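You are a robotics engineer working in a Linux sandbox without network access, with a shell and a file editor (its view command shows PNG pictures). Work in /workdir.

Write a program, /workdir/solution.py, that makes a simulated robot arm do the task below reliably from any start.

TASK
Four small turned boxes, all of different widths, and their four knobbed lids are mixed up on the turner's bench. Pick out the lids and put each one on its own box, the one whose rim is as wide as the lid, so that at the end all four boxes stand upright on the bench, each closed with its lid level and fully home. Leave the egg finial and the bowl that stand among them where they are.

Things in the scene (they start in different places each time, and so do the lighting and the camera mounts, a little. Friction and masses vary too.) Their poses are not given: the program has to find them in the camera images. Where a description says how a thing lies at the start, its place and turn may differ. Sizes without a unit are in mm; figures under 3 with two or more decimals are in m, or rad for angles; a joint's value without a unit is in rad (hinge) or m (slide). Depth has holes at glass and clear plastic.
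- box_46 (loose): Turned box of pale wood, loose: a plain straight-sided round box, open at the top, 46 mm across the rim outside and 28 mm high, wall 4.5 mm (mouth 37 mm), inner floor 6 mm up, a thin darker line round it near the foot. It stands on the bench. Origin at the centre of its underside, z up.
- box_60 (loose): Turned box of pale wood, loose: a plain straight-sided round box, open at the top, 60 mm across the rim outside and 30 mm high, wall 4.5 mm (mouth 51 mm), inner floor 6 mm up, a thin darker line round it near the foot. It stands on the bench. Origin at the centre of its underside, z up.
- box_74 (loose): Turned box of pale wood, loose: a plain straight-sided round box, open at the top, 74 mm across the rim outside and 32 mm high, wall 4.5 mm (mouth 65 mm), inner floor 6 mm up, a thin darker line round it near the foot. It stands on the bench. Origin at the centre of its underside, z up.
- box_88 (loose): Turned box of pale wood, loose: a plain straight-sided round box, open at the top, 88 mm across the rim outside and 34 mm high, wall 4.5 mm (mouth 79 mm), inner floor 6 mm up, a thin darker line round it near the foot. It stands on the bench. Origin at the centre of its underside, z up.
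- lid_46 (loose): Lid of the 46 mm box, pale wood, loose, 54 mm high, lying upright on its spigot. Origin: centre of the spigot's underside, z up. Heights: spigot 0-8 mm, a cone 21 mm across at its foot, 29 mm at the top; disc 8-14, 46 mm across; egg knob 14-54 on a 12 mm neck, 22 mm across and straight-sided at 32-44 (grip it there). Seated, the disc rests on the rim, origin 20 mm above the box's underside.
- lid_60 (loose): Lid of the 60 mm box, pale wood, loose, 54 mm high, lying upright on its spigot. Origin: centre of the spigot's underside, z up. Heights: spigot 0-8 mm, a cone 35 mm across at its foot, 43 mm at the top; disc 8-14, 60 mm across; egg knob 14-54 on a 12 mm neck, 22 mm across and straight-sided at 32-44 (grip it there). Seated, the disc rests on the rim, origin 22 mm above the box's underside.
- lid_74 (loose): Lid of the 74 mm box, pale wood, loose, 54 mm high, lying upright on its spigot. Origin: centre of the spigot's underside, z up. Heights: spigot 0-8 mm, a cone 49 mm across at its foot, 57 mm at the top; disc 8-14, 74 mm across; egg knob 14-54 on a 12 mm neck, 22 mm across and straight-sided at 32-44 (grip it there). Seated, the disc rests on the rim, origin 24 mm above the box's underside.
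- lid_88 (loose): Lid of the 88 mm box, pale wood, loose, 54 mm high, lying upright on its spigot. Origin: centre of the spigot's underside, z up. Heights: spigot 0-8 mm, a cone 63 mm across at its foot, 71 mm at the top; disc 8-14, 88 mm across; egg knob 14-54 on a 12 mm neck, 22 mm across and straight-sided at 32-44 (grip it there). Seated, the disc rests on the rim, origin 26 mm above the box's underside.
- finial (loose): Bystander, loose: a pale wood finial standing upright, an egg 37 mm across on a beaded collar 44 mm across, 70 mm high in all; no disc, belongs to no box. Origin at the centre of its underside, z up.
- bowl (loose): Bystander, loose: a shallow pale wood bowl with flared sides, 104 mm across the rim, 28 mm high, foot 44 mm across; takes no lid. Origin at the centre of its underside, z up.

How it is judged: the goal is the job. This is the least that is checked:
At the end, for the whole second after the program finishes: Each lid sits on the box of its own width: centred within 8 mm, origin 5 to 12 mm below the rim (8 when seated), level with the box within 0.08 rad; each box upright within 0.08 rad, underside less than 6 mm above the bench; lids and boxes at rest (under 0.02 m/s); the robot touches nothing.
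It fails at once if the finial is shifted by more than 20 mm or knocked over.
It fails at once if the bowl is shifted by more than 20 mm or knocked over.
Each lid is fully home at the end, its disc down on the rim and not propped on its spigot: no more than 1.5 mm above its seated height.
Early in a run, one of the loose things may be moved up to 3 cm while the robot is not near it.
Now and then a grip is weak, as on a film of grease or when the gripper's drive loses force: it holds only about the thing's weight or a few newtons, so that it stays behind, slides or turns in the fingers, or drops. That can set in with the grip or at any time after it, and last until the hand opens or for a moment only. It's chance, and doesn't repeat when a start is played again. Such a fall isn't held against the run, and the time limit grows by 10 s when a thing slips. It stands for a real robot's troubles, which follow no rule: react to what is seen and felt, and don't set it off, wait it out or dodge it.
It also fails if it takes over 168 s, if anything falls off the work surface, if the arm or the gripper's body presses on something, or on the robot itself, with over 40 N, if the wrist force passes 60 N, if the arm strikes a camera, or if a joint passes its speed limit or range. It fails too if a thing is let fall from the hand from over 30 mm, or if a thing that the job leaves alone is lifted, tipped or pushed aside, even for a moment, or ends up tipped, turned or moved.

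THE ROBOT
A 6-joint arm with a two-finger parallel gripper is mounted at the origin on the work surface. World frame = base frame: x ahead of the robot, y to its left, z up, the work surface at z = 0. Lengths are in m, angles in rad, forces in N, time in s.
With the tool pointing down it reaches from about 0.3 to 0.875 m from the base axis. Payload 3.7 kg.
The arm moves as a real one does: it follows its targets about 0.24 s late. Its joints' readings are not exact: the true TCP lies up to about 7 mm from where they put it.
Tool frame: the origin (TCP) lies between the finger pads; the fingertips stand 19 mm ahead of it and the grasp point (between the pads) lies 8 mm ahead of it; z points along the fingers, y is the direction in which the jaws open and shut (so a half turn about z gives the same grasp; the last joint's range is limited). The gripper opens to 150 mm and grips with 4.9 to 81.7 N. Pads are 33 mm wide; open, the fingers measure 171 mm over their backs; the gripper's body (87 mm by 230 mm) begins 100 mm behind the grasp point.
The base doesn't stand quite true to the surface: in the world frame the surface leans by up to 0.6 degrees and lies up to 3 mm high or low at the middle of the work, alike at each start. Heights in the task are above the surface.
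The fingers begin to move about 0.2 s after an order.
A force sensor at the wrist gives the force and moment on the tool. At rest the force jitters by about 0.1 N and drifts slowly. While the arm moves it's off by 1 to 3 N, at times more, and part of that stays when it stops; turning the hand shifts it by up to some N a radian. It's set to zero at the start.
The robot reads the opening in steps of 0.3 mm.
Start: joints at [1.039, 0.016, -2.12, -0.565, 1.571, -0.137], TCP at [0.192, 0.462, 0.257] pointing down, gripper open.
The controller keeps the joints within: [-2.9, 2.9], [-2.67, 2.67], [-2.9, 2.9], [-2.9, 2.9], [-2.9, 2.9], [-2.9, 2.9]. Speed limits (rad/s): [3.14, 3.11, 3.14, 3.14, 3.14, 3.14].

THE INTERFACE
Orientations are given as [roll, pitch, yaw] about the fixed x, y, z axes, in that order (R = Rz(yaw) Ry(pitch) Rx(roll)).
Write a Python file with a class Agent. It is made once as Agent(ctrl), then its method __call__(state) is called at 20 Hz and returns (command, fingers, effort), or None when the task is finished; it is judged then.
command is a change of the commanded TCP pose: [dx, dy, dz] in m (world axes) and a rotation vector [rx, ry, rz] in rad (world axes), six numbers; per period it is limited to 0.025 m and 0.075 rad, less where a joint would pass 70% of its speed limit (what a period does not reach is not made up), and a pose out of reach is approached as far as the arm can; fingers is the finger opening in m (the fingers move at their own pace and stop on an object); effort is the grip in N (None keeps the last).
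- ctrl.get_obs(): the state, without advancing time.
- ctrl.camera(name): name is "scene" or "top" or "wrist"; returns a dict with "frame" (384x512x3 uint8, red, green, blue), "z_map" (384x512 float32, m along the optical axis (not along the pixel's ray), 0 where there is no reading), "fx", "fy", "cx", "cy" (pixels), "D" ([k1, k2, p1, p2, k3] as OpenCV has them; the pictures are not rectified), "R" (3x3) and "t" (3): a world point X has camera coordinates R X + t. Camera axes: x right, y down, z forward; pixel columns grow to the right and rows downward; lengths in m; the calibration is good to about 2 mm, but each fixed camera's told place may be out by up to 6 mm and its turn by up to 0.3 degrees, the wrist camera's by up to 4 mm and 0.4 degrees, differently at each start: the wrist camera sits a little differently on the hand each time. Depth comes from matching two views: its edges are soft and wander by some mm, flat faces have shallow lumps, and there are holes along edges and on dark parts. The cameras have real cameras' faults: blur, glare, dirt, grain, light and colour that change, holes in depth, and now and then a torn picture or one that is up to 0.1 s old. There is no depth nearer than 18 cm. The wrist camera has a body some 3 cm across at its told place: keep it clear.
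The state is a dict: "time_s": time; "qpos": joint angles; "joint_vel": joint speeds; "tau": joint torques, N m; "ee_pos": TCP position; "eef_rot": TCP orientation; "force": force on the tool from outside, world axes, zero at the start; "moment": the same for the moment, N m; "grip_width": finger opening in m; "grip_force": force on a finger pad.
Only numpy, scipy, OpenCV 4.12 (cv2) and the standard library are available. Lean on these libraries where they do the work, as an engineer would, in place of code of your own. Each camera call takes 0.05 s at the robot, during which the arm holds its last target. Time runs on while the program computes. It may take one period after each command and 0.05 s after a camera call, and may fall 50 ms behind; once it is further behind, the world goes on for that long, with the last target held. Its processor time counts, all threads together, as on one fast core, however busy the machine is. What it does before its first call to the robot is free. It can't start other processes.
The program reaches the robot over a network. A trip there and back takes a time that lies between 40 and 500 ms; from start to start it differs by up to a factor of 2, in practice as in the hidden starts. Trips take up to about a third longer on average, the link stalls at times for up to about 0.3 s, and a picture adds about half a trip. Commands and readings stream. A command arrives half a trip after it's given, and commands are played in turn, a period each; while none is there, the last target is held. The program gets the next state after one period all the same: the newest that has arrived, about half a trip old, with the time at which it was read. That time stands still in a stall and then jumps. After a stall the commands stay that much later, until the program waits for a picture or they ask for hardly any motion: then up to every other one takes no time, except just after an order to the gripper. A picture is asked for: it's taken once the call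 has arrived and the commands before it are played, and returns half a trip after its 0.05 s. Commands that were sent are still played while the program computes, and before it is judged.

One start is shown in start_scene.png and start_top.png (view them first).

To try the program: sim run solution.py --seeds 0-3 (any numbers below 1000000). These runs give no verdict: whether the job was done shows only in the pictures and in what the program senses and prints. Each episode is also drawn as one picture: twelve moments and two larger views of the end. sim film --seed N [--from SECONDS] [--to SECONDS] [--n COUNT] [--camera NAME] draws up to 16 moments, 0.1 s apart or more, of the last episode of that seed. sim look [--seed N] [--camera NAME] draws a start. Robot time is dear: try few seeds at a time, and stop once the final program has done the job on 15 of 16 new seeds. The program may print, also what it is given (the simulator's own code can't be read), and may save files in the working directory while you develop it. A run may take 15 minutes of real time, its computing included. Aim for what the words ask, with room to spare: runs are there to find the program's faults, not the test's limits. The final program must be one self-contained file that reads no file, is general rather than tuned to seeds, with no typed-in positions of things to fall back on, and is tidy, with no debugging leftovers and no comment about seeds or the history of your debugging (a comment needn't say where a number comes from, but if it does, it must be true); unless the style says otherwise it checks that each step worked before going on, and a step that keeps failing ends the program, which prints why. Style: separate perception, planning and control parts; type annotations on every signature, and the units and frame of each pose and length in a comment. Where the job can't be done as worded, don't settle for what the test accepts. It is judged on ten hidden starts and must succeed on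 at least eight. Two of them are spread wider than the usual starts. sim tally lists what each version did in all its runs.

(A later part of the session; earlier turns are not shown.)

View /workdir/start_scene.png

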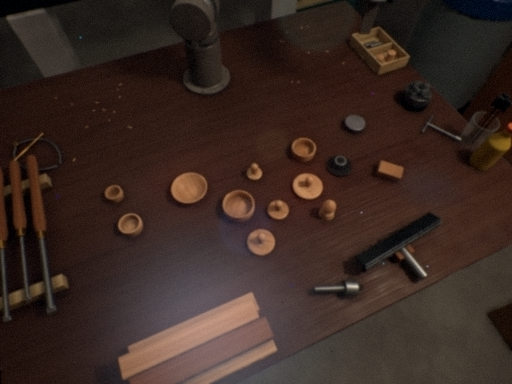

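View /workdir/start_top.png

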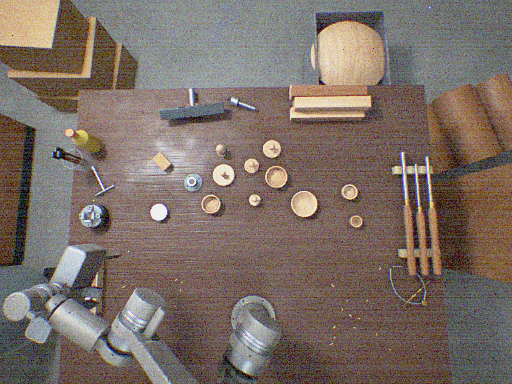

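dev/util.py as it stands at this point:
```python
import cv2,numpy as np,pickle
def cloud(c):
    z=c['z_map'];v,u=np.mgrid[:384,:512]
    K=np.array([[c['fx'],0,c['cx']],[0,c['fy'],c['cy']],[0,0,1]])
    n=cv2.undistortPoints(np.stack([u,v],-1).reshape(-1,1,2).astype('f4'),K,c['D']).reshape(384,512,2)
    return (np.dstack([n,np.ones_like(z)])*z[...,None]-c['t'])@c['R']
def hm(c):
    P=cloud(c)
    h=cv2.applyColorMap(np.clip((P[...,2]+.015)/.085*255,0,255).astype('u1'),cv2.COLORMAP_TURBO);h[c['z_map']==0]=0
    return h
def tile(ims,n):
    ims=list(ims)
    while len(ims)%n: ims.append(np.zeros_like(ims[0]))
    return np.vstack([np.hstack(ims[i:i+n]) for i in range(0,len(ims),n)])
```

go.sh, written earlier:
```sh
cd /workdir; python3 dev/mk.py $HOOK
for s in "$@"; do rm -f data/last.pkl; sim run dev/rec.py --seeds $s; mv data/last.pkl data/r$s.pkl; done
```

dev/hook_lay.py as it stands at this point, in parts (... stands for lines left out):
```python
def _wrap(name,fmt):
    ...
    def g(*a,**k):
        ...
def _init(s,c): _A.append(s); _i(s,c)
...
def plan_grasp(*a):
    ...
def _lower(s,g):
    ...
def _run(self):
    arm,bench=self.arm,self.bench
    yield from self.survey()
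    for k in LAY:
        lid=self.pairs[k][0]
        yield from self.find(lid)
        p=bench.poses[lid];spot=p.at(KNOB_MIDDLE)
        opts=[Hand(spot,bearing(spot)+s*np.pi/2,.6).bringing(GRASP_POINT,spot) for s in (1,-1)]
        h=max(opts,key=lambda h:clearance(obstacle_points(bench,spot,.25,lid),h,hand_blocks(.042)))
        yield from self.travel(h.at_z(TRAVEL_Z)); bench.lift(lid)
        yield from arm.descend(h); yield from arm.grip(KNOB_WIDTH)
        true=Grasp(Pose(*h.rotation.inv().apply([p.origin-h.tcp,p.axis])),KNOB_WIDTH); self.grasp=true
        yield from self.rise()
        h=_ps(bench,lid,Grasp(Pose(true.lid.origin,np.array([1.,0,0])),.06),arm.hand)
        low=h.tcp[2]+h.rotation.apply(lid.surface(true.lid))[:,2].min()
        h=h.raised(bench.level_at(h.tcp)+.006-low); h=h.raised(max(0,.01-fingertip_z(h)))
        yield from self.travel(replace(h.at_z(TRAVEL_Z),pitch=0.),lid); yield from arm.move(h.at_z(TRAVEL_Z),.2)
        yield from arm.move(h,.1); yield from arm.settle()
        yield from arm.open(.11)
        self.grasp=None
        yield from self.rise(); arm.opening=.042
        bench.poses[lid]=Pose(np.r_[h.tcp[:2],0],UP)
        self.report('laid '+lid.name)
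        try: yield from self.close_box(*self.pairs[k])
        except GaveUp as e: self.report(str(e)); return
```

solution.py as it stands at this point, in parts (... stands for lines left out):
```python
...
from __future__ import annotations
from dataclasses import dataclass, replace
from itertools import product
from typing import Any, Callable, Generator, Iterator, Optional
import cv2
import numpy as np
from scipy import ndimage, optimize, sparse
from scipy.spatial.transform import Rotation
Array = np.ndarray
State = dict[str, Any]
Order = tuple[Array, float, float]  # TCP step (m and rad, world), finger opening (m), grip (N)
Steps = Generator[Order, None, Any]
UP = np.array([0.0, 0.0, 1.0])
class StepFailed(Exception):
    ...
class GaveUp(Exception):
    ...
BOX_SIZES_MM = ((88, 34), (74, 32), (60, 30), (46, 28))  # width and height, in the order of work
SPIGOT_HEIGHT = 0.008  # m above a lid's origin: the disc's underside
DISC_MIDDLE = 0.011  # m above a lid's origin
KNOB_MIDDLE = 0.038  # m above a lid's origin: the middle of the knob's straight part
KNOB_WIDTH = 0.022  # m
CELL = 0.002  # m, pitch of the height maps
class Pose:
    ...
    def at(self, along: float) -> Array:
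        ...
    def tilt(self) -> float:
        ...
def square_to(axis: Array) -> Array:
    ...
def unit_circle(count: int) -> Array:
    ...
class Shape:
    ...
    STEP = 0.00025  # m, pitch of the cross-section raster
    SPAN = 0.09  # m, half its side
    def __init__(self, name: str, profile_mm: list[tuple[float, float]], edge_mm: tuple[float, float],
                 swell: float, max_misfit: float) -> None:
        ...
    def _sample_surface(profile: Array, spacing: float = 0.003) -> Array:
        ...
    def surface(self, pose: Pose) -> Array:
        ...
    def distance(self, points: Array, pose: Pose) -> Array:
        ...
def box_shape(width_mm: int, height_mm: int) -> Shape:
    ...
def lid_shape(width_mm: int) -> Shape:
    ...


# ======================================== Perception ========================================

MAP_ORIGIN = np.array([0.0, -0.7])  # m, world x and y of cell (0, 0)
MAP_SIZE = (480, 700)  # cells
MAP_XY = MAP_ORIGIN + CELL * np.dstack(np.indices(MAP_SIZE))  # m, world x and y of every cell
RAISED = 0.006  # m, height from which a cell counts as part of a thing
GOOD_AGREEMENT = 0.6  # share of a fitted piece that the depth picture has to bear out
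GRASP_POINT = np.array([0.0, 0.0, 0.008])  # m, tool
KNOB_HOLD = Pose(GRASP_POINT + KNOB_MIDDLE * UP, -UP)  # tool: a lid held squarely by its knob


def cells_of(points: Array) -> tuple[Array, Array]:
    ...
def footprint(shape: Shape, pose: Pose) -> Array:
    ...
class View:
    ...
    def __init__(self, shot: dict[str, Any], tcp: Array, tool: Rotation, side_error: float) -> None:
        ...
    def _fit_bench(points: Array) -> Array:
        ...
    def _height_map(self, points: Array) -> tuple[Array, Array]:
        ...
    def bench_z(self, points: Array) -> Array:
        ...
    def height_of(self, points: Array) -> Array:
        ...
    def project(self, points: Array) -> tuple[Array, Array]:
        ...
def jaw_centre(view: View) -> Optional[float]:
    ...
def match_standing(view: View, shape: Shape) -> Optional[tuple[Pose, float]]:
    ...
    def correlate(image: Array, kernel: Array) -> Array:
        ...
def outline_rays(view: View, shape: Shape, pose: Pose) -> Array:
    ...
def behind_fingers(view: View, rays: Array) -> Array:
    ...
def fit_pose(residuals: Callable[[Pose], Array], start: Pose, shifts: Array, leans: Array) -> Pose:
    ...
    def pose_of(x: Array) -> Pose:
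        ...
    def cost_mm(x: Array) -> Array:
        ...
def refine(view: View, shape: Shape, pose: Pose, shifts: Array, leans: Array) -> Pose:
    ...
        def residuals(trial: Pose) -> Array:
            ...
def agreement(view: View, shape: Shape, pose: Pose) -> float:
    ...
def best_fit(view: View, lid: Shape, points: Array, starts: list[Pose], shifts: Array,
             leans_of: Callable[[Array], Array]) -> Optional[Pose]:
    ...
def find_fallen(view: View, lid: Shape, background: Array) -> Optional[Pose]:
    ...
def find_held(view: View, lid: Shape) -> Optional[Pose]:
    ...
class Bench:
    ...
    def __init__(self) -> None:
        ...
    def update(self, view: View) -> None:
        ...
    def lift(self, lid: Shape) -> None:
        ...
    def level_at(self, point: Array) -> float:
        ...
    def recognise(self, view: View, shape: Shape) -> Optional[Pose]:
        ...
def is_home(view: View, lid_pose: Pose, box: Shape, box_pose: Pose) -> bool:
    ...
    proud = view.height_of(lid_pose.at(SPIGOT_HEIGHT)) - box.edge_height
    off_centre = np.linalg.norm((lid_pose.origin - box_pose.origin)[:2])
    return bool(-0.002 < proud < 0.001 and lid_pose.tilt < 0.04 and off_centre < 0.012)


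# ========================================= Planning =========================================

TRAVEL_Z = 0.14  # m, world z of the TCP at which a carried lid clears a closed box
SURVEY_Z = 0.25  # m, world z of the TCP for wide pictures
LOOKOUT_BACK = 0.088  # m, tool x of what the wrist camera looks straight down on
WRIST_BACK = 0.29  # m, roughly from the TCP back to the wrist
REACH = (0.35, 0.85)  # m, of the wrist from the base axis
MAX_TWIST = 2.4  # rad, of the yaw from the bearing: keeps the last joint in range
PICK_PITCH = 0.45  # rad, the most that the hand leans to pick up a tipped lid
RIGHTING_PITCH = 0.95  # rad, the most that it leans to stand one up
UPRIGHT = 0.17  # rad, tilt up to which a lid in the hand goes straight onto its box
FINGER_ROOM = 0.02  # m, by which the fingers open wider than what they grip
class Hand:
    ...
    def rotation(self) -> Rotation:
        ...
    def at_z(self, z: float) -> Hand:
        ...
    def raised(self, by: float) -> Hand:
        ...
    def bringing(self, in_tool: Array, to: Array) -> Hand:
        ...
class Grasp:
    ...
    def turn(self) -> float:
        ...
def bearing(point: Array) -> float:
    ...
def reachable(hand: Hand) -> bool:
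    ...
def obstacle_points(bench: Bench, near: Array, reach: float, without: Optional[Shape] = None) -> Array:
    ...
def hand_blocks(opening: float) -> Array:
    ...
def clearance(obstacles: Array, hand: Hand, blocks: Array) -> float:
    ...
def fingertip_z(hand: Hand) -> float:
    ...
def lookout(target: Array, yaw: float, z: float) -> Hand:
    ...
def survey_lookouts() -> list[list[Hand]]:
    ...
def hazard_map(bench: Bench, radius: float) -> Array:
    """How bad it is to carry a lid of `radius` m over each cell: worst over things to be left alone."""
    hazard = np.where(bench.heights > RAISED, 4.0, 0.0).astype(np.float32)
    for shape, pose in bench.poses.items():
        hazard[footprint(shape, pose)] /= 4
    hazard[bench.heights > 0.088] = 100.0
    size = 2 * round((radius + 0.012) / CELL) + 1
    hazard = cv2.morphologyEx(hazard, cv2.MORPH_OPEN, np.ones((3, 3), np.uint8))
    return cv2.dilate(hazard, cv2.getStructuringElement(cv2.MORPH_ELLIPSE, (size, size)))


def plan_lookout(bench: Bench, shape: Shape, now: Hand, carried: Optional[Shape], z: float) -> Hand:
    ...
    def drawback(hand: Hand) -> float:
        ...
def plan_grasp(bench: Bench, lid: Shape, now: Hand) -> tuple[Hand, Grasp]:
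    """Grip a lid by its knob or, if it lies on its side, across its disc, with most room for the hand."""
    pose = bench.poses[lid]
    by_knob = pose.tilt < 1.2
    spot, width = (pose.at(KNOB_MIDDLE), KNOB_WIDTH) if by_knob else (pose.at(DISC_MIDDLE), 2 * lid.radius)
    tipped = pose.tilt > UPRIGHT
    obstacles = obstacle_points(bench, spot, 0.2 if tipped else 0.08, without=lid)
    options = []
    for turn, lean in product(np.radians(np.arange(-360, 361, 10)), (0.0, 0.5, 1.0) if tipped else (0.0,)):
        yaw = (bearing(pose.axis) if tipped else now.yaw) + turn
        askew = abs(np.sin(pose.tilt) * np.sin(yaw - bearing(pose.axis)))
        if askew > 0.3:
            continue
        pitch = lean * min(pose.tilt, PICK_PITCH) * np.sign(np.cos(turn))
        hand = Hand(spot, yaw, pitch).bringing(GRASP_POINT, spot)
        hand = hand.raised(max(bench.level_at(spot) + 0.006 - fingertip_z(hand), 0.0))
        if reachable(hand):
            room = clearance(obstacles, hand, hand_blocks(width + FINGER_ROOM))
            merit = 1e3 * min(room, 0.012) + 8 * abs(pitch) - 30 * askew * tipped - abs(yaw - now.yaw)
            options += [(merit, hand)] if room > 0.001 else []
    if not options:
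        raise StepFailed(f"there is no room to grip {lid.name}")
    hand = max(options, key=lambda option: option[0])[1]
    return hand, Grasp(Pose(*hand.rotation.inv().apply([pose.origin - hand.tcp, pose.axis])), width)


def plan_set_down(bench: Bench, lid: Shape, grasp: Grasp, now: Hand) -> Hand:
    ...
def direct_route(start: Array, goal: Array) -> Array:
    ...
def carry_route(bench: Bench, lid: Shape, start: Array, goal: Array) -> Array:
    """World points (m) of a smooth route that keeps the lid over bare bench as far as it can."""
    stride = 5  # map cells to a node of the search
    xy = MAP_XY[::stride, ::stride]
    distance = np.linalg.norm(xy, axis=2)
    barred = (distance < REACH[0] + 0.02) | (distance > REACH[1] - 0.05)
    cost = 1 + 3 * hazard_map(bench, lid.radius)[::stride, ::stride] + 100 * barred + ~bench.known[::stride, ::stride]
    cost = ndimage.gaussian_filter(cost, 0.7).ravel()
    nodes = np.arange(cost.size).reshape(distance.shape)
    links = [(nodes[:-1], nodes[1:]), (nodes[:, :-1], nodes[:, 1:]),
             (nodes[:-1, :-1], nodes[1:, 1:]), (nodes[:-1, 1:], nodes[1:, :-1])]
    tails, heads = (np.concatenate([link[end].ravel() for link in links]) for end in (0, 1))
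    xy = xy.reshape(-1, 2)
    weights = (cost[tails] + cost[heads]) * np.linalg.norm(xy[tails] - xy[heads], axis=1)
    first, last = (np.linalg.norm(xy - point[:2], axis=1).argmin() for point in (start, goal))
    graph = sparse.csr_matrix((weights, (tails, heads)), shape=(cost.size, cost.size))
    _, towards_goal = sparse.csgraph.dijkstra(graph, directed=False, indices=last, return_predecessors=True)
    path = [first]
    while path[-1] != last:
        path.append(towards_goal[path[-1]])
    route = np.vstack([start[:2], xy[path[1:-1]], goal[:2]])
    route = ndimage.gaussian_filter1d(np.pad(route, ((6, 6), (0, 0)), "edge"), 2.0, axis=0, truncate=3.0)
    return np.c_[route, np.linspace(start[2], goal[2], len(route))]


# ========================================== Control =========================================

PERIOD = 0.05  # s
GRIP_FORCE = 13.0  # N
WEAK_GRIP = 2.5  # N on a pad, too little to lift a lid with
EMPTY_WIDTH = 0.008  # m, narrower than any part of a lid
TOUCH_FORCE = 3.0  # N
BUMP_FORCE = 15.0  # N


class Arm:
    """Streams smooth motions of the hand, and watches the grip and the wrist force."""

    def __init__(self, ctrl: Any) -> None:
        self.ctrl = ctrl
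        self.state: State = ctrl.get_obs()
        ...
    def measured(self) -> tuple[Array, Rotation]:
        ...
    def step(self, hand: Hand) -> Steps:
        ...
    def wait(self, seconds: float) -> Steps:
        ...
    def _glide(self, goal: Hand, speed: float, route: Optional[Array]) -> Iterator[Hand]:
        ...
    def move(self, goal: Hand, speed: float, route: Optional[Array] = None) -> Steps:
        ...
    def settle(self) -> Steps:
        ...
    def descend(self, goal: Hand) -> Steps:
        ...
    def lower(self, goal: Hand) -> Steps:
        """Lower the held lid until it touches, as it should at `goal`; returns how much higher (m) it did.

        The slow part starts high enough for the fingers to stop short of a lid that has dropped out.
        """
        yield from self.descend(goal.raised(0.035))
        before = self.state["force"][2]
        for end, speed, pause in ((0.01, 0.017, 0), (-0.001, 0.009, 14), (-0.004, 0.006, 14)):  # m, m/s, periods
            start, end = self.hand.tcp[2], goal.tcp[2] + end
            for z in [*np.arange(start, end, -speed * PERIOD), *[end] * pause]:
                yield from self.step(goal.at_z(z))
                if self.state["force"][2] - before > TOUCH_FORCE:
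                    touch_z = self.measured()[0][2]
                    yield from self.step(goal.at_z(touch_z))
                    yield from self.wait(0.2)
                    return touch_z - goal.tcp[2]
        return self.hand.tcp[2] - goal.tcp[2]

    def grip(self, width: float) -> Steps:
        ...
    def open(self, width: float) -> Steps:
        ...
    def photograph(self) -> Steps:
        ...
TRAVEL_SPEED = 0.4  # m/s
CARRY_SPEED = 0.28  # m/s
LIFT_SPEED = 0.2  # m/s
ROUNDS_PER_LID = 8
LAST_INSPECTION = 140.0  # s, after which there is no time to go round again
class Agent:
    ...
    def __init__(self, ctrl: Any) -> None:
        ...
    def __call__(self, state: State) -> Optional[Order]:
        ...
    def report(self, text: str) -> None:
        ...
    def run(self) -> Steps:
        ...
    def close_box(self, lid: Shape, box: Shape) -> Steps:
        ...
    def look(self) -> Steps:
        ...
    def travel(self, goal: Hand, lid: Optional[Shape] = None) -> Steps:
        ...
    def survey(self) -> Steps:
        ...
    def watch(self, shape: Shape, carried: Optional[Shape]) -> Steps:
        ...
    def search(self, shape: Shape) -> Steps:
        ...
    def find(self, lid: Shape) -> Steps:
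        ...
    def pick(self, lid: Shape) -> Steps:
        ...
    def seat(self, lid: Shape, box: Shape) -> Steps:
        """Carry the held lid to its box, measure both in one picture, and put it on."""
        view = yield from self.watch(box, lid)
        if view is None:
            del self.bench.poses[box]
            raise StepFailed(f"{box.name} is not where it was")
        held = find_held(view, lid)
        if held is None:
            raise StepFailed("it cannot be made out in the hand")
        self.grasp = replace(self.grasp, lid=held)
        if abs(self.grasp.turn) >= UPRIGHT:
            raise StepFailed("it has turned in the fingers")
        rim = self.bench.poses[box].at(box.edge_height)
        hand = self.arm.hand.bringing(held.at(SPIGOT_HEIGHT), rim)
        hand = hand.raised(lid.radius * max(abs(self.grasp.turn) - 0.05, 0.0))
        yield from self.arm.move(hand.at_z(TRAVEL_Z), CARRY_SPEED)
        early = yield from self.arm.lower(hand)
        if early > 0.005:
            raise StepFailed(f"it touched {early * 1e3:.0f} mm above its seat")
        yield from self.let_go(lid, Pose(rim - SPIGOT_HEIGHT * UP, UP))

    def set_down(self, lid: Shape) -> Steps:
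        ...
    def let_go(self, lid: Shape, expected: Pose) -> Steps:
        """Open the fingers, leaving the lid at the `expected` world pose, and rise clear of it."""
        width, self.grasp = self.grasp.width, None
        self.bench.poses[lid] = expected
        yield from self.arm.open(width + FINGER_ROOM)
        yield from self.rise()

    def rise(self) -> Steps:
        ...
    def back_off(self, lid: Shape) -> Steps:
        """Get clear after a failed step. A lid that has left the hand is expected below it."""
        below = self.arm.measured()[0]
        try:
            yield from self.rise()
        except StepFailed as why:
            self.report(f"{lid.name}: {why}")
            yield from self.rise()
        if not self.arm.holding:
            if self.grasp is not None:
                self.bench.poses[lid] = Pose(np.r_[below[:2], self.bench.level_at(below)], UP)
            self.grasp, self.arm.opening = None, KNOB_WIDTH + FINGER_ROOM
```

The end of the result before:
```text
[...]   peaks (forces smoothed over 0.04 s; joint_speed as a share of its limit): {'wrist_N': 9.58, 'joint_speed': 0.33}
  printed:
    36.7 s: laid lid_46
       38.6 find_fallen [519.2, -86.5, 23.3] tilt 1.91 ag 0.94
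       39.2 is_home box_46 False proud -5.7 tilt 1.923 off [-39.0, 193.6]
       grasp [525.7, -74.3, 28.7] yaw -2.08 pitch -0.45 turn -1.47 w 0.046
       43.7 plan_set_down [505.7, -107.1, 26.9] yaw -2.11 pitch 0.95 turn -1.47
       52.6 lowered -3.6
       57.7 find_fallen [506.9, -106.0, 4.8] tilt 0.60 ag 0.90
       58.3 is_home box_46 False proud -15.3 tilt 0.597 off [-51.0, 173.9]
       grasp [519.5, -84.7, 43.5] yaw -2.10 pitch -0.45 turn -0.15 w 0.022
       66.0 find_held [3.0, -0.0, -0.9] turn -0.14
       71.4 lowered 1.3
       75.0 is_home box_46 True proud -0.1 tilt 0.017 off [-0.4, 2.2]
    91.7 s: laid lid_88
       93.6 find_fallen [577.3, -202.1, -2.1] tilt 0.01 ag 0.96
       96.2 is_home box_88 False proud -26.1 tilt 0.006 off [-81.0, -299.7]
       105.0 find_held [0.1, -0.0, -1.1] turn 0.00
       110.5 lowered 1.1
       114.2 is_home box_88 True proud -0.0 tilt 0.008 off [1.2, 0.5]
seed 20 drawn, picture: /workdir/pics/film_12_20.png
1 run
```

```bash
cd /workdir; sim film --seed 20 --from 42 --to 57 --n 16 --camera scene; cd dev; python3 -c "
from util import *
np.set_printoptions(precision=2,suppress=True,linewidth=200)
log,pics=pickle.load(open('../data/r20.pkl','rb'))
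for st,p,o in log:
  if 109.3<st['time_s']<111.2 or 51.5<st['time_s']<53.2: print('%.2f'%st['time_s'],st['ee_pos']*1e3,p*1e3,st['force'],'%.4f %.1f'%(st['grip_width'],st['grip_force']))
q=np.array([l[0]['qpos'] for l in log]);print(q.min(0),q.max(0))
"
```

View /workdir/pics/film_12_20.png

```text
picture: /workdir/pics/part_1_20.png
51.52 [ 505.78 -107.11   25.94] [ 505.72 -107.09   24.99] [ 0.61 -3.53 -1.84] 0.0444 13.0
51.58 [ 505.78 -107.1    25.93] [ 505.72 -107.09   24.69] [ 0.64 -3.52 -1.79] 0.0444 13.0
51.62 [ 505.78 -107.11   25.92] [ 505.72 -107.09   24.39] [ 0.55 -3.43 -1.82] 0.0444 13.0
51.63 [ 505.78 -107.1    25.91] [ 505.72 -107.09   24.09] [ 0.5  -3.51 -1.88] 0.0444 13.0
51.68 [ 505.78 -107.09   25.91] [ 505.72 -107.09   23.79] [ 0.51 -3.38 -1.67] 0.0444 13.0
51.74 [ 505.78 -107.11   25.88] [ 505.72 -107.09   23.49] [ 0.5  -3.55 -1.68] 0.0444 13.0
51.79 [ 505.79 -107.12   25.82] [ 505.72 -107.09   23.19] [ 0.4  -3.4  -1.72] 0.0444 13.0
51.88 [ 505.8  -107.13   25.56] [ 505.72 -107.09   22.89] [ 0.57 -3.6  -1.58] 0.0444 13.0
51.92 [ 505.78 -107.11   25.33] [ 505.72 -107.09   22.89] [ 0.53 -3.81 -2.04] 0.0444 13.0
51.98 [ 505.78 -107.1    25.07] [ 505.72 -107.09   22.89] [ 0.52 -3.82 -1.88] 0.0444 13.0
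52.02 [ 505.76 -107.1    24.79] [ 505.72 -107.09   22.89] [ 0.44 -3.3  -1.86] 0.0444 13.0
52.07 [ 505.76 -107.09   24.55] [ 505.72 -107.09   22.89] [ 0.3  -3.61 -1.7 ] 0.0444 13.0
52.12 [ 505.75 -107.08   24.26] [ 505.72 -107.09   22.89] [ 0.4  -3.48 -1.71] 0.0444 13.0
52.12 [ 505.75 -107.08   24.21] [ 505.72 -107.09   22.89] [ 0.26 -3.4  -1.77] 0.0444 13.0
52.16 [ 505.75 -107.08   24.02] [ 505.72 -107.09   22.89] [ 0.51 -3.51 -1.76] 0.0444 13.0
52.27 [ 505.76 -107.08   23.46] [ 505.72 -107.09   22.89] [ 0.24 -3.6  -1.1 ] 0.0444 13.3
52.32 [ 505.82 -107.08   23.37] [ 505.72 -107.09   22.89] [-0.95 -3.56  0.76] 0.0444 14.3
52.37 [ 505.84 -107.07   23.31] [ 505.72 -107.09   23.31] [-1.82 -3.65  1.97] 0.0444 14.9
52.41 [ 505.86 -107.09   23.29] [ 505.72 -107.09   23.31] [-2.17 -3.2   2.45] 0.0444 15.2
52.46 [ 505.86 -107.1    23.27] [ 505.72 -107.09   23.31] [-2.44 -2.89  3.12] 0.0444 15.5
52.51 [ 505.87 -107.1    23.26] [ 505.72 -107.09   23.31] [-2.7  -3.1   3.64] 0.0444 15.7
52.57 [ 505.88 -107.1    23.23] [ 505.72 -107.09   23.31] [-2.98 -2.94  4.16] 0.0444 15.9
52.62 [ 505.88 -107.11   23.23] [ 505.72 -107.09   23.31] [-3.15 -3.09  4.28] 0.0444 16.1
52.67 [ 505.89 -107.11   23.23] [ 505.72 -107.09   23.31] [-3.17 -3.01  4.52] 0.0444 16.1
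52.70 [ 505.89 -107.1    23.23] [ 505.72 -107.09   23.31] [-3.24 -2.9   4.26] 0.0444 16.1
52.75 [ 505.89 -107.1    23.23] [ 505.72 -107.09   23.31] [-3.16 -2.97  4.13] 0.0444 16.1
52.78 [ 505.89 -107.11   23.22] [ 505.72 -107.09   23.31] [-3.3  -3.16  4.41] 0.0444 16.1
52.83 [ 505.89 -107.1    23.23] [ 505.72 -107.09   23.31] [-3.32 -3.08  4.24] 0.0444 16.1
52.91 [ 505.89 -107.11   23.23] [ 505.72 -107.09   23.31] [-3.22 -3.23  4.19] 0.0444 16.1
52.97 [ 505.88 -107.1    23.22] [ 505.72 -107.09   23.31] [-3.2  -3.03  4.38] 0.0444 16.1
53.02 [ 505.89 -107.11   23.23] [ 505.72 -107.09   23.31] [-3.   -2.98  4.29] 0.0444 16.1
53.04 [ 505.89 -107.1    23.23] [ 505.72 -107.09   23.31] [-3.22 -3.03  4.25] 0.0444 16.1
53.09 [ 506.03 -107.15   23.32] [ 505.72 -107.09   23.31] [ 0.49 -3.32  1.46] 0.0483 1.7
53.17 [ 506.12 -107.25   23.35] [ 505.72 -107.09   23.31] [ 0.6  -3.55  0.96] 0.0605 1.3
109.35 [656.68  95.93  76.8 ] [656.68  95.8   71.63] [ 1.87 -2.99 -1.01] 0.0212 13.0
109.42 [656.68  95.92  76.1 ] [656.68  95.8   71.18] [ 1.53 -2.84 -0.83] 0.0212 13.0
109.44 [656.67  95.91  75.94] [656.68  95.8   70.73] [ 1.49 -3.17 -0.73] 0.0212 13.0
109.49 [656.67  95.91  75.48] [656.68  95.8   70.28] [ 1.77 -3.18 -0.94] 0.0212 13.0
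109.58 [656.67  95.91  74.72] [656.68  95.8   69.83] [ 1.54 -2.97 -0.8 ] 0.0212 13.0
109.63 [656.66  95.91  74.17] [656.68  95.8   69.38] [ 1.25 -2.86 -0.82] 0.0212 13.0
109.68 [656.66  95.91  73.72] [656.68  95.8   68.93] [ 1.2  -3.19 -0.46] 0.0212 13.0
109.72 [656.66  95.91  73.34] [656.68  95.8   68.48] [ 1.5  -3.01 -0.72] 0.0212 13.0
109.78 [656.65  95.91  72.87] [656.68  95.8   68.03] [ 1.51 -2.91 -0.55] 0.0212 13.0
109.83 [656.66  95.91  72.37] [656.68  95.8   67.58] [ 1.49 -2.96 -0.72] 0.0212 13.0
109.86 [656.65  95.91  72.13] [656.68  95.8   67.13] [ 1.71 -3.09 -0.87] 0.0212 13.0
109.87 [656.66  95.91  72.06] [656.68  95.8   67.03] [ 1.71 -3.04 -0.9 ] 0.0212 13.0
109.92 [656.65  95.91  71.6 ] [656.68  95.8   67.03] [ 1.58 -3.1  -1.3 ] 0.0212 13.0
110.02 [656.65  95.91  70.7 ] [656.68  95.8   67.03] [ 1.3  -3.11 -0.86] 0.0212 13.0
110.06 [656.65  95.92  70.33] [656.68  95.8   67.03] [ 1.63 -3.14 -0.98] 0.0212 13.0
110.12 [656.65  95.91  69.8 ] [656.68  95.8   67.03] [ 1.59 -3.17 -1.04] 0.0212 13.0
110.17 [656.65  95.91  69.35] [656.68  95.8   67.03] [ 1.77 -2.86 -0.64] 0.0212 13.0
110.22 [656.84  95.91  69.11] [656.68  95.8   69.11] [ 0.44 -2.54  3.51] 0.0212 13.0
110.27 [657.14  95.94  69.1 ] [656.68  95.8   69.11] [-0.24 -2.78  5.22] 0.0212 13.0
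110.33 [657.44  95.95  69.08] [656.68  95.8   69.11] [-0.72 -3.09  7.49] 0.0212 13.0
110.36 [657.52  95.95  69.06] [656.68  95.8   69.11] [-0.89 -3.1   8.11] 0.0212 13.0
110.41 [657.66  95.95  69.06] [656.68  95.8   69.11] [-0.6  -3.03  8.85] 0.0212 13.0
110.47 [657.78  95.95  69.04] [656.68  95.8   69.11] [-0.87 -2.99  9.31] 0.0212 13.0
110.52 [657.81  95.96  69.06] [656.68  95.8   69.11] [-1.03 -3.06  9.  ] 0.0212 13.0
110.57 [657.81  95.96  69.06] [656.68  95.8   69.11] [-1.03 -3.    9.06] 0.0212 13.0
110.62 [657.81  95.96  69.05] [656.68  95.8   69.11] [-1.13 -3.15  9.06] 0.0212 13.0
110.67 [657.8   95.96  69.06] [656.68  95.8   69.11] [-0.17 -2.95  7.66] 0.0212 13.0
110.69 [657.79  95.96  69.08] [656.68  95.8   69.11] [ 1.51 -2.88  6.33] 0.0212 13.0
110.74 [657.74  95.96  69.09] [656.68  95.8   69.11] [ 3.08 -2.6   4.78] 0.0212 13.0
110.83 [657.62  95.96  69.09] [656.68  95.8   69.11] [ 3.09 -3.    4.69] 0.0212 13.0
110.86 [657.59  95.95  69.1 ] [656.68  95.8   69.11] [ 3.11 -3.01  4.73] 0.0212 13.0
110.91 [657.52  95.94  69.09] [656.68  95.8   69.11] [ 3.25 -2.79  4.87] 0.0212 13.0
110.97 [657.01  95.93  68.69] [656.68  95.8   69.11] [ 1.26 -3.28 -1.15] 0.0241 0.0
111.01 [656.64  95.91  68.38] [656.68  95.8   69.11] [ 1.21 -3.24 -0.98] 0.0298 0.0
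111.06 [656.54  95.91  68.31] [656.68  95.8   69.11] [ 1.5  -2.92 -0.48] 0.0370 0.0
111.13 [656.49  95.9   68.27] [656.68  95.8   70.14] [ 1.66 -2.99 -0.44] 0.0408 0.0
111.17 [656.47  95.9   68.3 ] [656.68  95.8   73.04] [ 1.34 -2.85 -0.3 ] 0.0417 0.0
[-0.91  0.02 -2.4  -1.52  0.62 -2.48] [ 1.04  0.94 -1.4   0.02  2.49  2.47]
```

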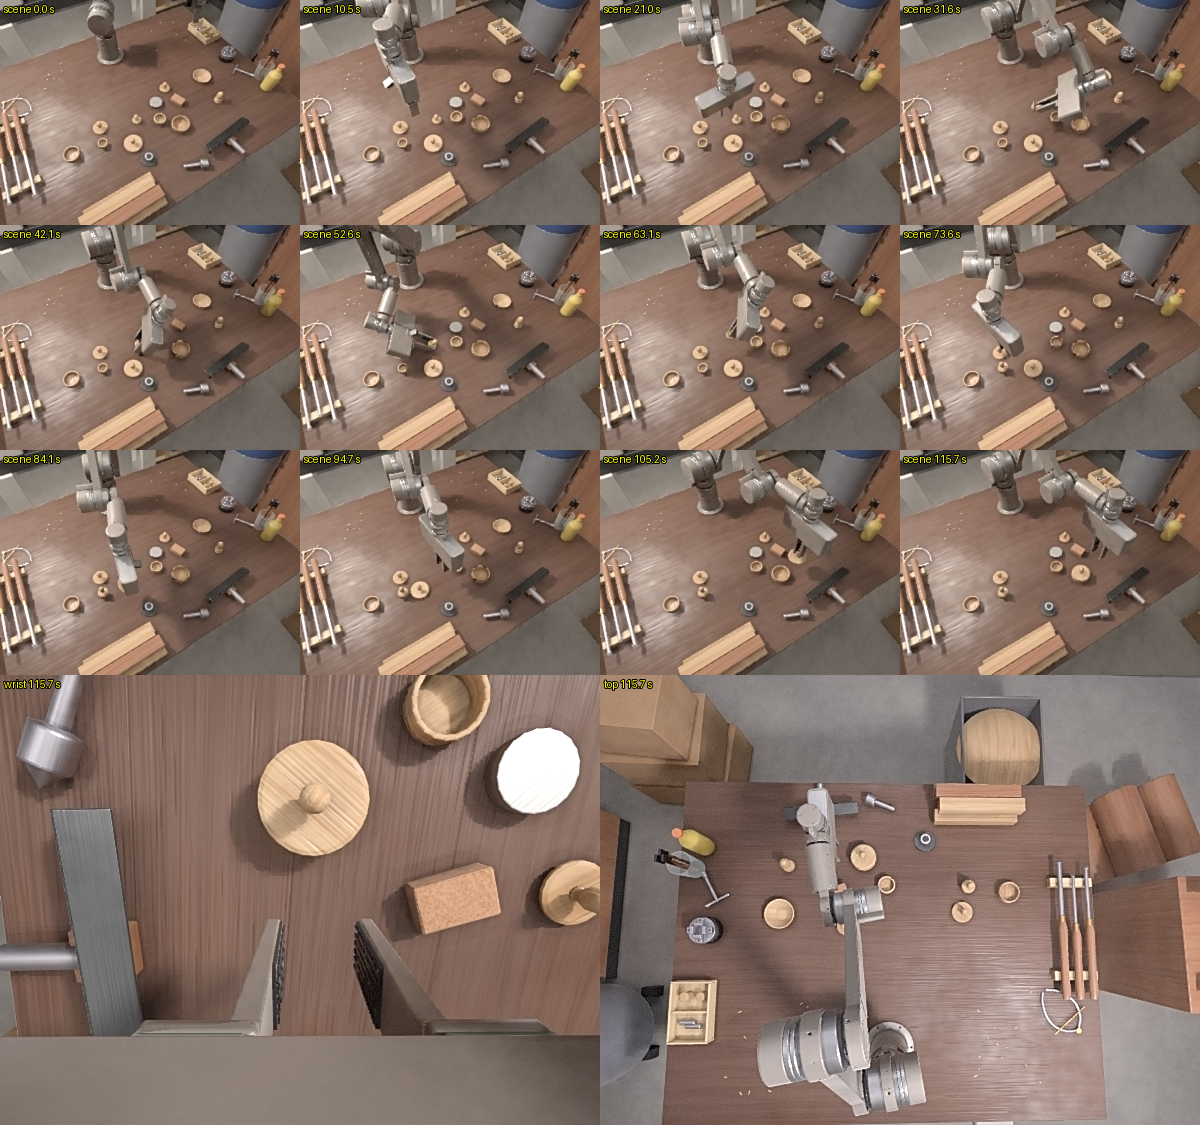

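```bash
cd /workdir; python3 - <<'E'
s=open('solution.py').read()
old=s[s.index("        held = find_held(view, lid)\n"):s.index("        rim = self.bench.poses[box]")]
new='''        held = find_held(view, lid) or find_held((yield from self.look()), lid)
        if held is not None:
            self.grasp = replace(self.grasp, lid=held)
        if held is None or abs(self.grasp.turn) >= UPRIGHT:
            self.report(f"{lid.name}: it is not square in the fingers")
            yield from self.set_down(lid)
            return
'''
s=s.replace(old,new).replace("TRAVEL_Z = 0.14 ","TRAVEL_Z = 0.145 ")
open('solution.py','w').write(s)
E
sed -i 's/s\*np.pi\/2,.6)/s*np.pi\/2,.9)/' dev/hook_lay.py
cp dev/hook_lay.py dev/h.py; echo 'LAY=[0,2]; Agent.run=_run' >> dev/h.py; HOOK=dev/h.py bash dev/go.sh 21
cat dev/hook_log.py > dev/hook_slip.py; cat >> dev/hook_slip.py <<'E'

_call=Agent.__call__
def _c2(s,st):
    o=_call(s,st)
    if o is None: return o
    d=s.__dict__
    if 'rng' not in d: d.update(rng=np.random.default_rng(),n=0,left=0,due=None,was=False,grips=0); d['which']=set(s.rng.choice(5,NDROP,replace=False))
    if s.arm.holding and not s.was:
        s.due=int(s.rng.integers(*WINDOW)) if s.grips in s.which else None; s.grips+=1; s.n=0
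    s.was=s.arm.holding; s.n+=1
    if s.arm.holding and s.n==s.due: s.left=5; print('   %.1f TEST DROP at %s'%(st['time_s'],_mm(st['ee_pos'])))
    if s.left: s.left-=1; return o[0],s.grasp.width+.008 if s.grasp else o[1],o[2]
    return o
Agent.__call__=_c2
E
cp dev/hook_slip.py dev/h.py; echo 'NDROP=3;WINDOW=(5,125)' >> dev/h.py; HOOK=dev/h.py bash dev/go.sh 22 23
```

```text
seed 21: ran (131.14 s, 3.25 s of it while the program computed)
  peaks (forces smoothed over 0.04 s; joint_speed as a share of its limit): {'wrist_N': 8.3, 'joint_speed': 0.31}
  printed:
    31.7 s: laid lid_88
       33.2 find_fallen [599.3, 208.6, 37.7] tilt 2.32 ag 0.98
       35.1 is_home box_88 False proud 0.4 tilt 2.325 off [149.8, 72.7]
       grasp [607.3, 200.0, 37.2] yaw 2.28 pitch -0.45 turn -1.87 w 0.088
       39.2 plan_set_down [596.0, 205.1, 39.2] yaw 2.24 pitch 0.95 turn -1.87
       47.9 lowered -4.0
       53.4 is_home box_88 False proud -26.0 tilt 0.006 off [147.1, 72.7]
       59.7 find_held [-0.1, -0.0, 0.1] turn -0.01
       65.2 lowered 0.1
       68.4 is_home box_88 True proud 0.1 tilt 0.004 off [-0.1, 0.9]
    92.0 s: laid lid_60
       93.6 find_fallen [482.2, -397.4, 30.5] tilt 2.08 ag 0.96
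       95.3 is_home box_60 False proud -2.7 tilt 2.080 off [-141.4, -99.6]
       grasp [493.6, -390.5, 32.0] yaw -2.57 pitch -0.45 turn -1.63 w 0.060
       99.5 plan_set_down [474.4, -403.3, 27.4] yaw -2.61 pitch 0.95 turn -1.63
       108.5 lowered -3.6
       113.8 is_home box_60 False proud -22.1 tilt 0.008 off [-153.5, -107.9]
       121.2 find_held [-0.2, -0.0, -1.2] turn 0.02
       126.4 lowered 1.1
       129.7 is_home box_60 True proud 0.1 tilt 0.012 off [-1.0, -0.8]
seed 21 drawn, picture: /workdir/pics/film_13_21.png
1 run
seed 22: ran (113.81 s, 4.6 s of it while the program computed)
  peaks (forces smoothed over 0.04 s; joint_speed as a share of its limit): {'wrist_N': 10.44, 'joint_speed': 0.32}
  printed:
       16.0 is_home box_88 False proud -26.1 tilt 0.000 off [-148.8, 36.0]
       21.8 TEST DROP at [537.3, -226.8, 145.0]
       22.5 find_held None
       22.8 find_held None
    22.8 s: lid_88: it is not square in the fingers
       22.8 plan_set_down [450.0, -130.0, 44.1] yaw 0.94 pitch -0.00 turn 0.00
    23.6 s: lid_88: the lid slipped out of the fingers
       25.5 find_fallen [535.2, -227.9, -1.7] tilt 0.01 ag 0.94
       26.0 find_fallen [535.3, -227.9, -1.7] tilt 0.01 ag 0.93
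       26.0 is_home box_88 False proud -26.1 tilt 0.006 off [-63.4, -62.2]
       31.7 find_held [-1.1, -0.0, 0.8] turn -0.00
       37.3 lowered -0.6
       40.6 is_home box_88 True proud -0.1 tilt 0.004 off [0.2, 0.6]
       43.8 is_home box_74 False proud -24.1 tilt 0.000 off [-214.6, 135.2]
       47.8 TEST DROP at [448.8, 283.1, 72.8]
    48.6 s: lid_74: the lid slipped out of the fingers
       52.4 is_home box_74 False proud -24.1 tilt 0.006 off [-230.9, 161.8]
       59.0 find_held [-0.6, 0.0, 0.4] turn 0.00
       59.7 TEST DROP at [602.1, 120.6, 145.3]
    60.5 s: lid_74: the lid slipped out of the fingers
       62.8 find_fallen [662.4, 146.8, 20.4] tilt 0.00 ag 0.92
       63.3 is_home box_74 True proud -0.2 tilt 0.008 off [-0.7, 2.2]
       66.3 is_home box_60 False proud -22.1 tilt 0.000 off [-95.1, 166.1]
       72.9 find_held [-0.3, -0.0, 0.7] turn -0.02
       79.1 lowered -0.8
       82.4 is_home box_60 True proud -0.1 tilt 0.001 off [0.3, 0.4]
       85.3 is_home box_46 False proud -20.5 tilt 0.000 off [121.6, -420.8]
       93.0 find_held [-0.9, 0.0, 0.2] turn -0.01
       98.4 lowered -0.0
       101.8 is_home box_46 True proud -0.4 tilt 0.008 off [-0.4, 0.7]
       106.1 is_home box_60 True proud -0.2 tilt 0.008 off [0.3, 0.5]
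       109.5 is_home box_74 True proud -0.1 tilt 0.002 off [-0.7, 2.2]
       112.3 is_home box_88 True proud -0.1 tilt 0.004 off [0.3, 0.9]
    112.3 s: all four boxes are closed
seed 22 drawn, picture: /workdir/pics/film_14_22.png
1 run
seed 23: ran (101.37 s, 4.01 s of it while the program computed)
  peaks (forces smoothed over 0.04 s; joint_speed as a share of its limit): {'wrist_N': 50.0, 'joint_speed': 0.41}
  printed:
       16.7 is_home box_88 False proud -26.2 tilt 0.000 off [261.8, -126.0]
       24.1 find_held [0.4, 0.0, -0.1] turn -0.01
       25.1 TEST DROP at [286.6, -357.0, 145.2]
    26.0 s: lid_88: the lid slipped out of the fingers
       28.4 find_fallen [295.7, -321.7, 29.9] tilt 0.00 ag 0.93
       29.0 is_home box_88 True proud -0.1 tilt 0.007 off [-1.5, -1.5]
       33.7 is_home box_74 False proud -24.0 tilt 0.000 off [134.5, 113.1]
       42.1 find_held [-0.0, 0.0, 0.2] turn 0.01
       47.6 lowered 0.0
       51.3 is_home box_74 True proud -0.1 tilt 0.008 off [0.3, 0.3]
       54.5 is_home box_60 False proud -22.1 tilt 0.000 off [189.3, -7.3]
       61.5 find_held [-0.5, 0.0, 0.0] turn 0.01
       64.2 TEST DROP at [513.1, -14.1, 104.2]
    65.1 s: lid_60: the lid slipped out of the fingers
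       67.5 find_fallen [514.8, -15.1, 24.3] tilt 0.01 ag 0.89
       68.1 is_home box_60 True proud -0.1 tilt 0.005 off [1.6, -0.4]
       71.0 is_home box_46 False proud -20.5 tilt 0.000 off [3.2, 426.7]
       80.3 find_held [-1.1, 0.0, -0.4] turn 0.02
       85.8 lowered 0.2
       89.5 is_home box_46 True proud -0.5 tilt 0.017 off [1.1, -0.0]
       92.5 is_home box_60 True proud -0.1 tilt 0.009 off [1.6, -0.5]
       95.7 is_home box_74 True proud -0.2 tilt 0.001 off [1.2, 0.4]
       99.8 is_home box_88 True proud -0.1 tilt 0.003 off [-1.5, -1.5]
    99.8 s: all four boxes are closed
seed 23 drawn, picture: /workdir/pics/film_15_23.png
1 run
```

```bash
cd /workdir/dev; cat > t6.py <<'E'
import sys;sys.path.insert(0,'..')
from util import *
from solution import *
np.set_printoptions(precision=1,suppress=True,linewidth=250)
log,pics=pickle.load(open('../data/r23.pkl','rb'))
for st,p,o in log:
  if 63.9<st['time_s']<66: print('%.2f'%st['time_s'],st['ee_pos']*1e3,p*1e3,st['force'],'%.4f %.1f'%(st['grip_width'],st['grip_force']))
def V(p,e=0): return View(p[1],np.array(p[2]['ee_pos']),Rotation.from_euler('xyz',p[2]['eef_rot']),e)
log,pics=pickle.load(open('../data/r22.pkl','rb'))
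lid=lid_shape(88);lid.max_misfit=9;r=[]
for p in pics:
    if 25<p[2]['time_s']<26.2: print(match_standing(V(p),lid));r+=[p[1]['frame'][...,::-1],hm(p[1])]
cv2.imwrite('../pics/a.png',tile(r,2))
E
python3 t6.py
```

View /workdir/pics/a.png

```text
63.95 [513.  -14.1 105.5] [513.  -14.1 100.1] [-0.5  0.8 -0.5] 0.0212 13.0
64.00 [513.  -14.1 105.4] [513.  -14.1  99.3] [-0.7  0.8 -0.4] 0.0212 13.0
64.05 [513.1 -14.1 105.3] [513.  -14.1  98.4] [-0.5  1.  -0.4] 0.0212 13.0
64.11 [513.1 -14.1 104.9] [513.  -14.1  97.6] [-0.5  0.7 -0.1] 0.0212 13.0
64.13 [513.1 -14.1 104.7] [513.  -14.1  96.7] [-0.6  0.7 -0.1] 0.0212 13.0
64.17 [513.1 -14.1 104.2] [513.  -14.1  95.9] [-0.4  0.5 -0.2] 0.0212 13.0
64.23 [513.  -14.1 103.4] [513.  -14.1  95. ] [-0.5  0.2  0. ] 0.0212 13.0
64.28 [513.  -14.1 102.6] [513.  -14.1  94.2] [-0.2  0.5 -0.6] 0.0212 13.0
64.35 [512.9 -14.1 101.5] [513.  -14.1  93.3] [-0.9  0.9 -0.4] 0.0212 13.0
64.40 [512.9 -14.1 100.7] [513.  -14.1  92.5] [-0.3  0.8 -0.1] 0.0212 13.0
64.45 [512.9 -14.1  99.9] [513.  -14.1  91.6] [-0.5  1.6 -0.4] 0.0212 13.0
64.47 [512.9 -14.   99.6] [513.  -14.1  90.8] [-0.3  1.5 -0.7] 0.0212 13.0
64.52 [512.9 -14.   98.8] [513.  -14.1  89.9] [-1.   1.7 -0.5] 0.0212 13.0
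64.60 [512.9 -14.1  97.7] [513.  -14.1  89.1] [-0.3  1.3 -0.5] 0.0212 13.0
64.66 [513.  -14.1  96.9] [513.  -14.1  88.2] [-0.7  0.6 -0.1] 0.0221 0.0
64.71 [513.  -14.1  96.1] [513.  -14.1  87.4] [-0.1  0.8  0.2] 0.0265 0.0
64.74 [513.  -14.1  95.6] [513.  -14.1  86.5] [-0.   1.4  0.4] 0.0283 0.0
64.79 [513.1 -14.1  94.8] [513.  -14.1  85.7] [-0.3  1.3  0.2] 0.0295 0.0
64.85 [513.  -14.1  93.8] [513.  -14.1  84.8] [-0.1  0.9  0.1] 0.0298 0.0
64.90 [513.  -14.1  92.9] [513.  -14.1  84. ] [-0.7  0.7 -0.2] 0.0298 0.0
64.95 [513.  -14.1  92.1] [513.  -14.1  83.1] [-0.8  0.9 -0.2] 0.0250 0.0
65.00 [513.  -14.1  91.2] [513.  -14.1  82.3] [-1.   0.7 -0.3] 0.0176 0.0
65.05 [513.  -14.1  90.4] [513.  -14.1  81.4] [-1.6  0.4  0.6] 0.0095 0.6
65.09 [513.6 -14.2  90.3] [513.  -14.1  82.5] [-5.1  1.7 16.7] 0.0066 11.9
65.14 [514.6 -14.4  90.7] [513.  -14.1  85.5] [-5.3  1.5 19.4] 0.0051 12.7
65.19 [515.3 -14.5  90.7] [513.  -14.1  90. ] [-5.7  1.8 21.4] 0.0048 14.1
65.24 [515.9 -14.6  90.7] [513.  -14.1  95.8] [-7.3  2.4 26.7] 0.0048 16.5
65.29 [516.6 -14.7  90.7] [513.  -14.1 102.4] [-9.5  2.3 34.3] 0.0048 19.9
65.34 [517.3 -14.8  90.6] [513.  -14.1 109.5] [-10.6   2.8  39.6] 0.0048 22.6
65.38 [517.9 -14.8  90.5] [513.  -14.1 116.9] [-10.6   2.7  39.1] 0.0048 23.6
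65.39 [518.  -14.8  90.5] [513.  -14.1 124. ] [-10.9   2.6  39. ] 0.0048 22.6
65.44 [518.8 -15.   90.5] [513.  -14.1 130.6] [-12.8   2.3  47. ] 0.0048 26.3
65.52 [519.4 -15.   90.4] [513.  -14.1 136.4] [-12.6   2.8  48.6] 0.0048 27.3
65.60 [518.7 -14.9  90.4] [513.  -14.1 140.9] [-7.3  1.9 35.5] 0.0048 21.2
65.65 [517.6 -14.7  90.8] [513.  -14.1 143.9] [ 3.8 -0.1 14.3] 0.0039 11.1
65.70 [515.6 -14.4  91.6] [513.  -14.1 145. ] [ 1.5 -0.3  2.7] 0.0015 1.7
65.72 [514.1 -14.2  92.1] [513.  -14.1 145. ] [-0.7  0.  -1.8] 0.0009 0.0
65.78 [512.  -13.8  94.6] [513.3 -15.2 145. ] [-0.3  0.2 -0.8] 0.0006 0.0
65.85 [511.5 -13.8 102.3] [514.1 -18.2 145. ] [-0.5  0.8 -0.7] 0.0006 0.0
65.90 [511.9 -13.8 108.7] [515.4 -22.9 145. ] [-1.9  0.6 -0.4] 0.0006 0.0
65.95 [512.4 -13.9 115.4] [517.1 -29.  145. ] [-2.3  0.5  0.3] 0.0006 0.0
65.98 [512.7 -13.9 119.7] [519.  -36.1 145. ] [-1.1  1.2  0.5] 0.0006 0.0
(Pose(origin=array([ 0.5, -0.2, -0. ]), axis=array([0., 0., 1.])), 0.3748914301395416)
(Pose(origin=array([ 0.5, -0.2, -0. ]), axis=array([0., 0., 1.])), 0.355254590511322)
```

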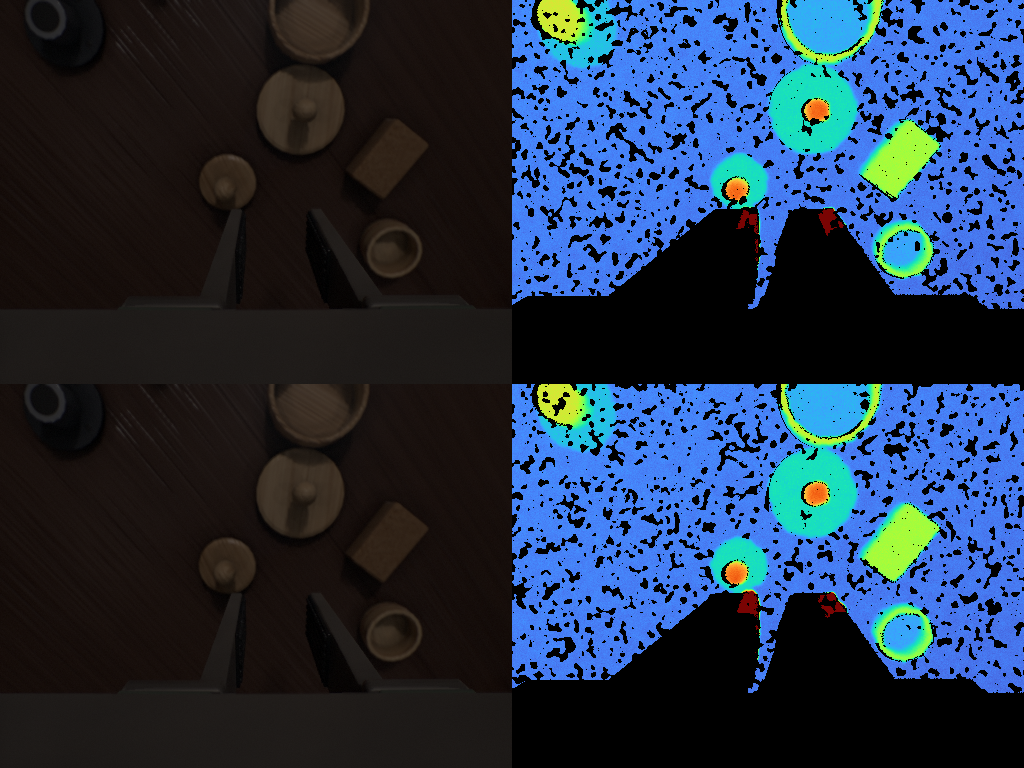

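```bash
cd /workdir; python3 - <<'E'
s=open('solution.py').read()
def rep(a,b):
    global s
    assert s.count(a)==1,a
    s=s.replace(a,b)
rep("goal.raised(0.035))","goal.raised(0.033))")
rep("""        for end, speed, pause in ((0.01, 0.017, 0), (-0.001, 0.009, 14), (-0.004, 0.006, 14)):  # m, m/s, periods
            start, end = self.hand.tcp[2], goal.tcp[2] + end
            for z in [*np.arange(start, end, -speed * PERIOD), *[end] * pause]:
""","""        for beyond in (0.001, 0.004):  # m; the arm is given time to catch up at each
            end = goal.tcp[2] - beyond
            for z in [*np.arange(self.hand.tcp[2], end, -FEEL_SPEED * PERIOD), *[end] * 14]:
""")
rep("""                    touch_z = self.measured()[0][2]
                    yield from self.step(goal.at_z(touch_z))
                    yield from self.wait(0.2)
                    return touch_z - goal.tcp[2]
        return self.hand.tcp[2] - goal.tcp[2]
""","""                    yield from self.ease_off()
                    yield from self.wait(0.2)
                    return self.hand.tcp[2] - goal.tcp[2]
        return self.hand.tcp[2] - goal.tcp[2]

    def ease_off(self) -> Steps:
        \"\"\"Take back whatever part of a descent the arm has not made yet.\"\"\"
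        yield from self.step(self.hand.at_z(max(self.hand.tcp[2], self.measured()[0][2])))
""")
rep("BUMP_FORCE = 15.0  # N\n","BUMP_FORCE = 15.0  # N\nFEEL_SPEED = 0.01  # m/s, slow enough that orders still under way press only gently\n")
rep("""        try:
            yield from self.rise()
""","""        try:
            yield from self.arm.ease_off()
            yield from self.rise()
""")
rep("""    hazard = cv2.morphologyEx(hazard, cv2.MORPH_OPEN, np.ones((3, 3), np.uint8))
    return cv2.dilate(hazard, cv2.getStructuringElement(cv2.MORPH_ELLIPSE, (size, size)))
""","""    hazard = cv2.morphologyEx(hazard, cv2.MORPH_OPEN, np.ones((3, 3), np.uint8))
    hazard = cv2.dilate(hazard, cv2.getStructuringElement(cv2.MORPH_ELLIPSE, (size, size)))
    inside_reach = np.minimum(MAP_DISTANCE - REACH[0], REACH[1] - MAP_DISTANCE)  # m
    return hazard + ~bench.known + 2 * (inside_reach < 0.05) + 100 * (inside_reach < 0)
""")
rep('''each cell: worst over things to be left alone."""''','''each cell.

    Bare bench is best, boxes and lids are worse, and things to be left alone or out of reach are worst.
    """''')
rep("""    distance = np.linalg.norm(xy, axis=2)
    barred = (distance < REACH[0] + 0.02) | (distance > REACH[1] - 0.05)
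    cost = 1 + 3 * hazard_map(bench, lid.radius)[::stride, ::stride] + 100 * barred + ~bench.known[::stride, ::stride]
    cost = ndimage.gaussian_filter(cost, 0.7).ravel()
    nodes = np.arange(cost.size).reshape(distance.shape)
""","""    cost = ndimage.gaussian_filter(1 + 3 * hazard_map(bench, lid.radius)[::stride, ::stride], 0.7).ravel()
    nodes = np.arange(cost.size).reshape(xy.shape[:2])
""")
rep("RAISED = 0.006","MAP_DISTANCE = np.linalg.norm(MAP_XY, axis=2)  # m, of every cell from the base axis\nRAISED = 0.006")
old=s[s.index("    obstacles = obstacle_points(bench, spot, 0.2 if tipped"):s.index("    if not options:")]
rep(old,'''    obstacles = obstacle_points(bench, spot, 0.2, without=lid)
    options = []
    for turn, lean in product(np.radians(np.arange(-360, 361, 10)), (0.0, PICK_PITCH / 2, PICK_PITCH)):
        yaw = (bearing(pose.axis) if tipped else now.yaw) + turn
        askew = abs(np.sin(pose.tilt) * np.sin(turn)) if tipped else 0.0  # of the jaws to the lid's axis
        if askew > 0.3:
            continue
        pitch = min(lean, pose.tilt) * np.sign(np.cos(turn)) if tipped else lean
        hand = Hand(spot, yaw, pitch).bringing(GRASP_POINT, spot)
        hand = hand.raised(max(bench.level_at(spot) + 0.006 - fingertip_z(hand), 0.0))
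        if not reachable(hand):
            continue
        room = clearance(obstacles, hand, hand_blocks(width + FINGER_ROOM))
        lean_merit = (8 if tipped else -80) * abs(pitch)  # for an upright lid, leaning is the last resort
        if room > 0.001:
            options.append((1e3 * min(room, 0.012) + lean_merit - 30 * askew - abs(yaw - now.yaw), hand))
''')
open('solution.py','w').write(s)
E
cd dev; cat > t7.py <<'E'
import sys;sys.path.insert(0,'..')
from util import *
from solution import *
import glob,collections
np.set_printoptions(precision=2,suppress=True,linewidth=250)
shapes=[f for w,h in BOX_SIZES_MM for f in (lid_shape(w), box_shape(w,h))]
for s in shapes: s.max_misfit=9
def V(p,e=0): return View(p[1],np.array(p[2]['ee_pos']),Rotation.from_euler('xyz',p[2]['eef_rot']),e)
good=collections.defaultdict(list);bad=collections.defaultdict(list);pos=[]
for f in sorted(glob.glob('../data/r*.pkl')):
    log,pics=pickle.load(open(f,'rb'))
    vs=[V(p) for p in pics if p[2]['time_s']<23]
    for sh in shapes:
        r=[match_standing(v,sh) for v in vs];r=[a for a in r if a]
        b=min(r[:6],key=lambda a:a[1]);good[sh.name].append(b[1]);pos.append(b[0].origin[:2])
        bad[sh.name]+=[m for p,m in r if np.linalg.norm(p.origin-b[0].origin)>.04]
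for k in good: print(k,np.sort(good[k])[-4:],np.sort(bad[k])[:5])
pos=np.array(pos);r=np.hypot(*pos.T);a=np.arctan2(pos[:,1],pos[:,0]);print(r.min(),r.max(),a.min(),a.max(),pos.min(0),pos.max(0))
E
OMP_NUM_THREADS=1 python3 t7.py
```

```text
lid_88 [0.18 0.19 0.19 0.2 ] [0.41 0.43 0.52 0.53 0.54]
box_88 [0.38 0.39 0.41 0.42] [0.8  0.82 0.82 0.84 0.84]
lid_74 [0.17 0.17 0.17 0.18] [0.49 0.5  0.51 0.51 0.51]
box_74 [0.37 0.37 0.38 0.38] [0.85 0.86 0.87 0.88 0.92]
lid_60 [0.17 0.17 0.19 0.22] [0.45 0.45 0.46 0.46 0.47]
box_60 [0.37 0.38 0.4  0.4 ] [0.88 0.98 0.99 1.01 1.04]
lid_46 [0.16 0.17 0.17 0.18] [0.43 0.43 0.44 0.45 0.45]
box_46 [0.39 0.42 0.42 0.47] [0.92 0.93 0.93 1.   1.03]
0.4360275220671282 0.7155892676668649 -0.8308214428190253 0.9181146849683225 [ 0.29 -0.45] [0.71 0.45]
```

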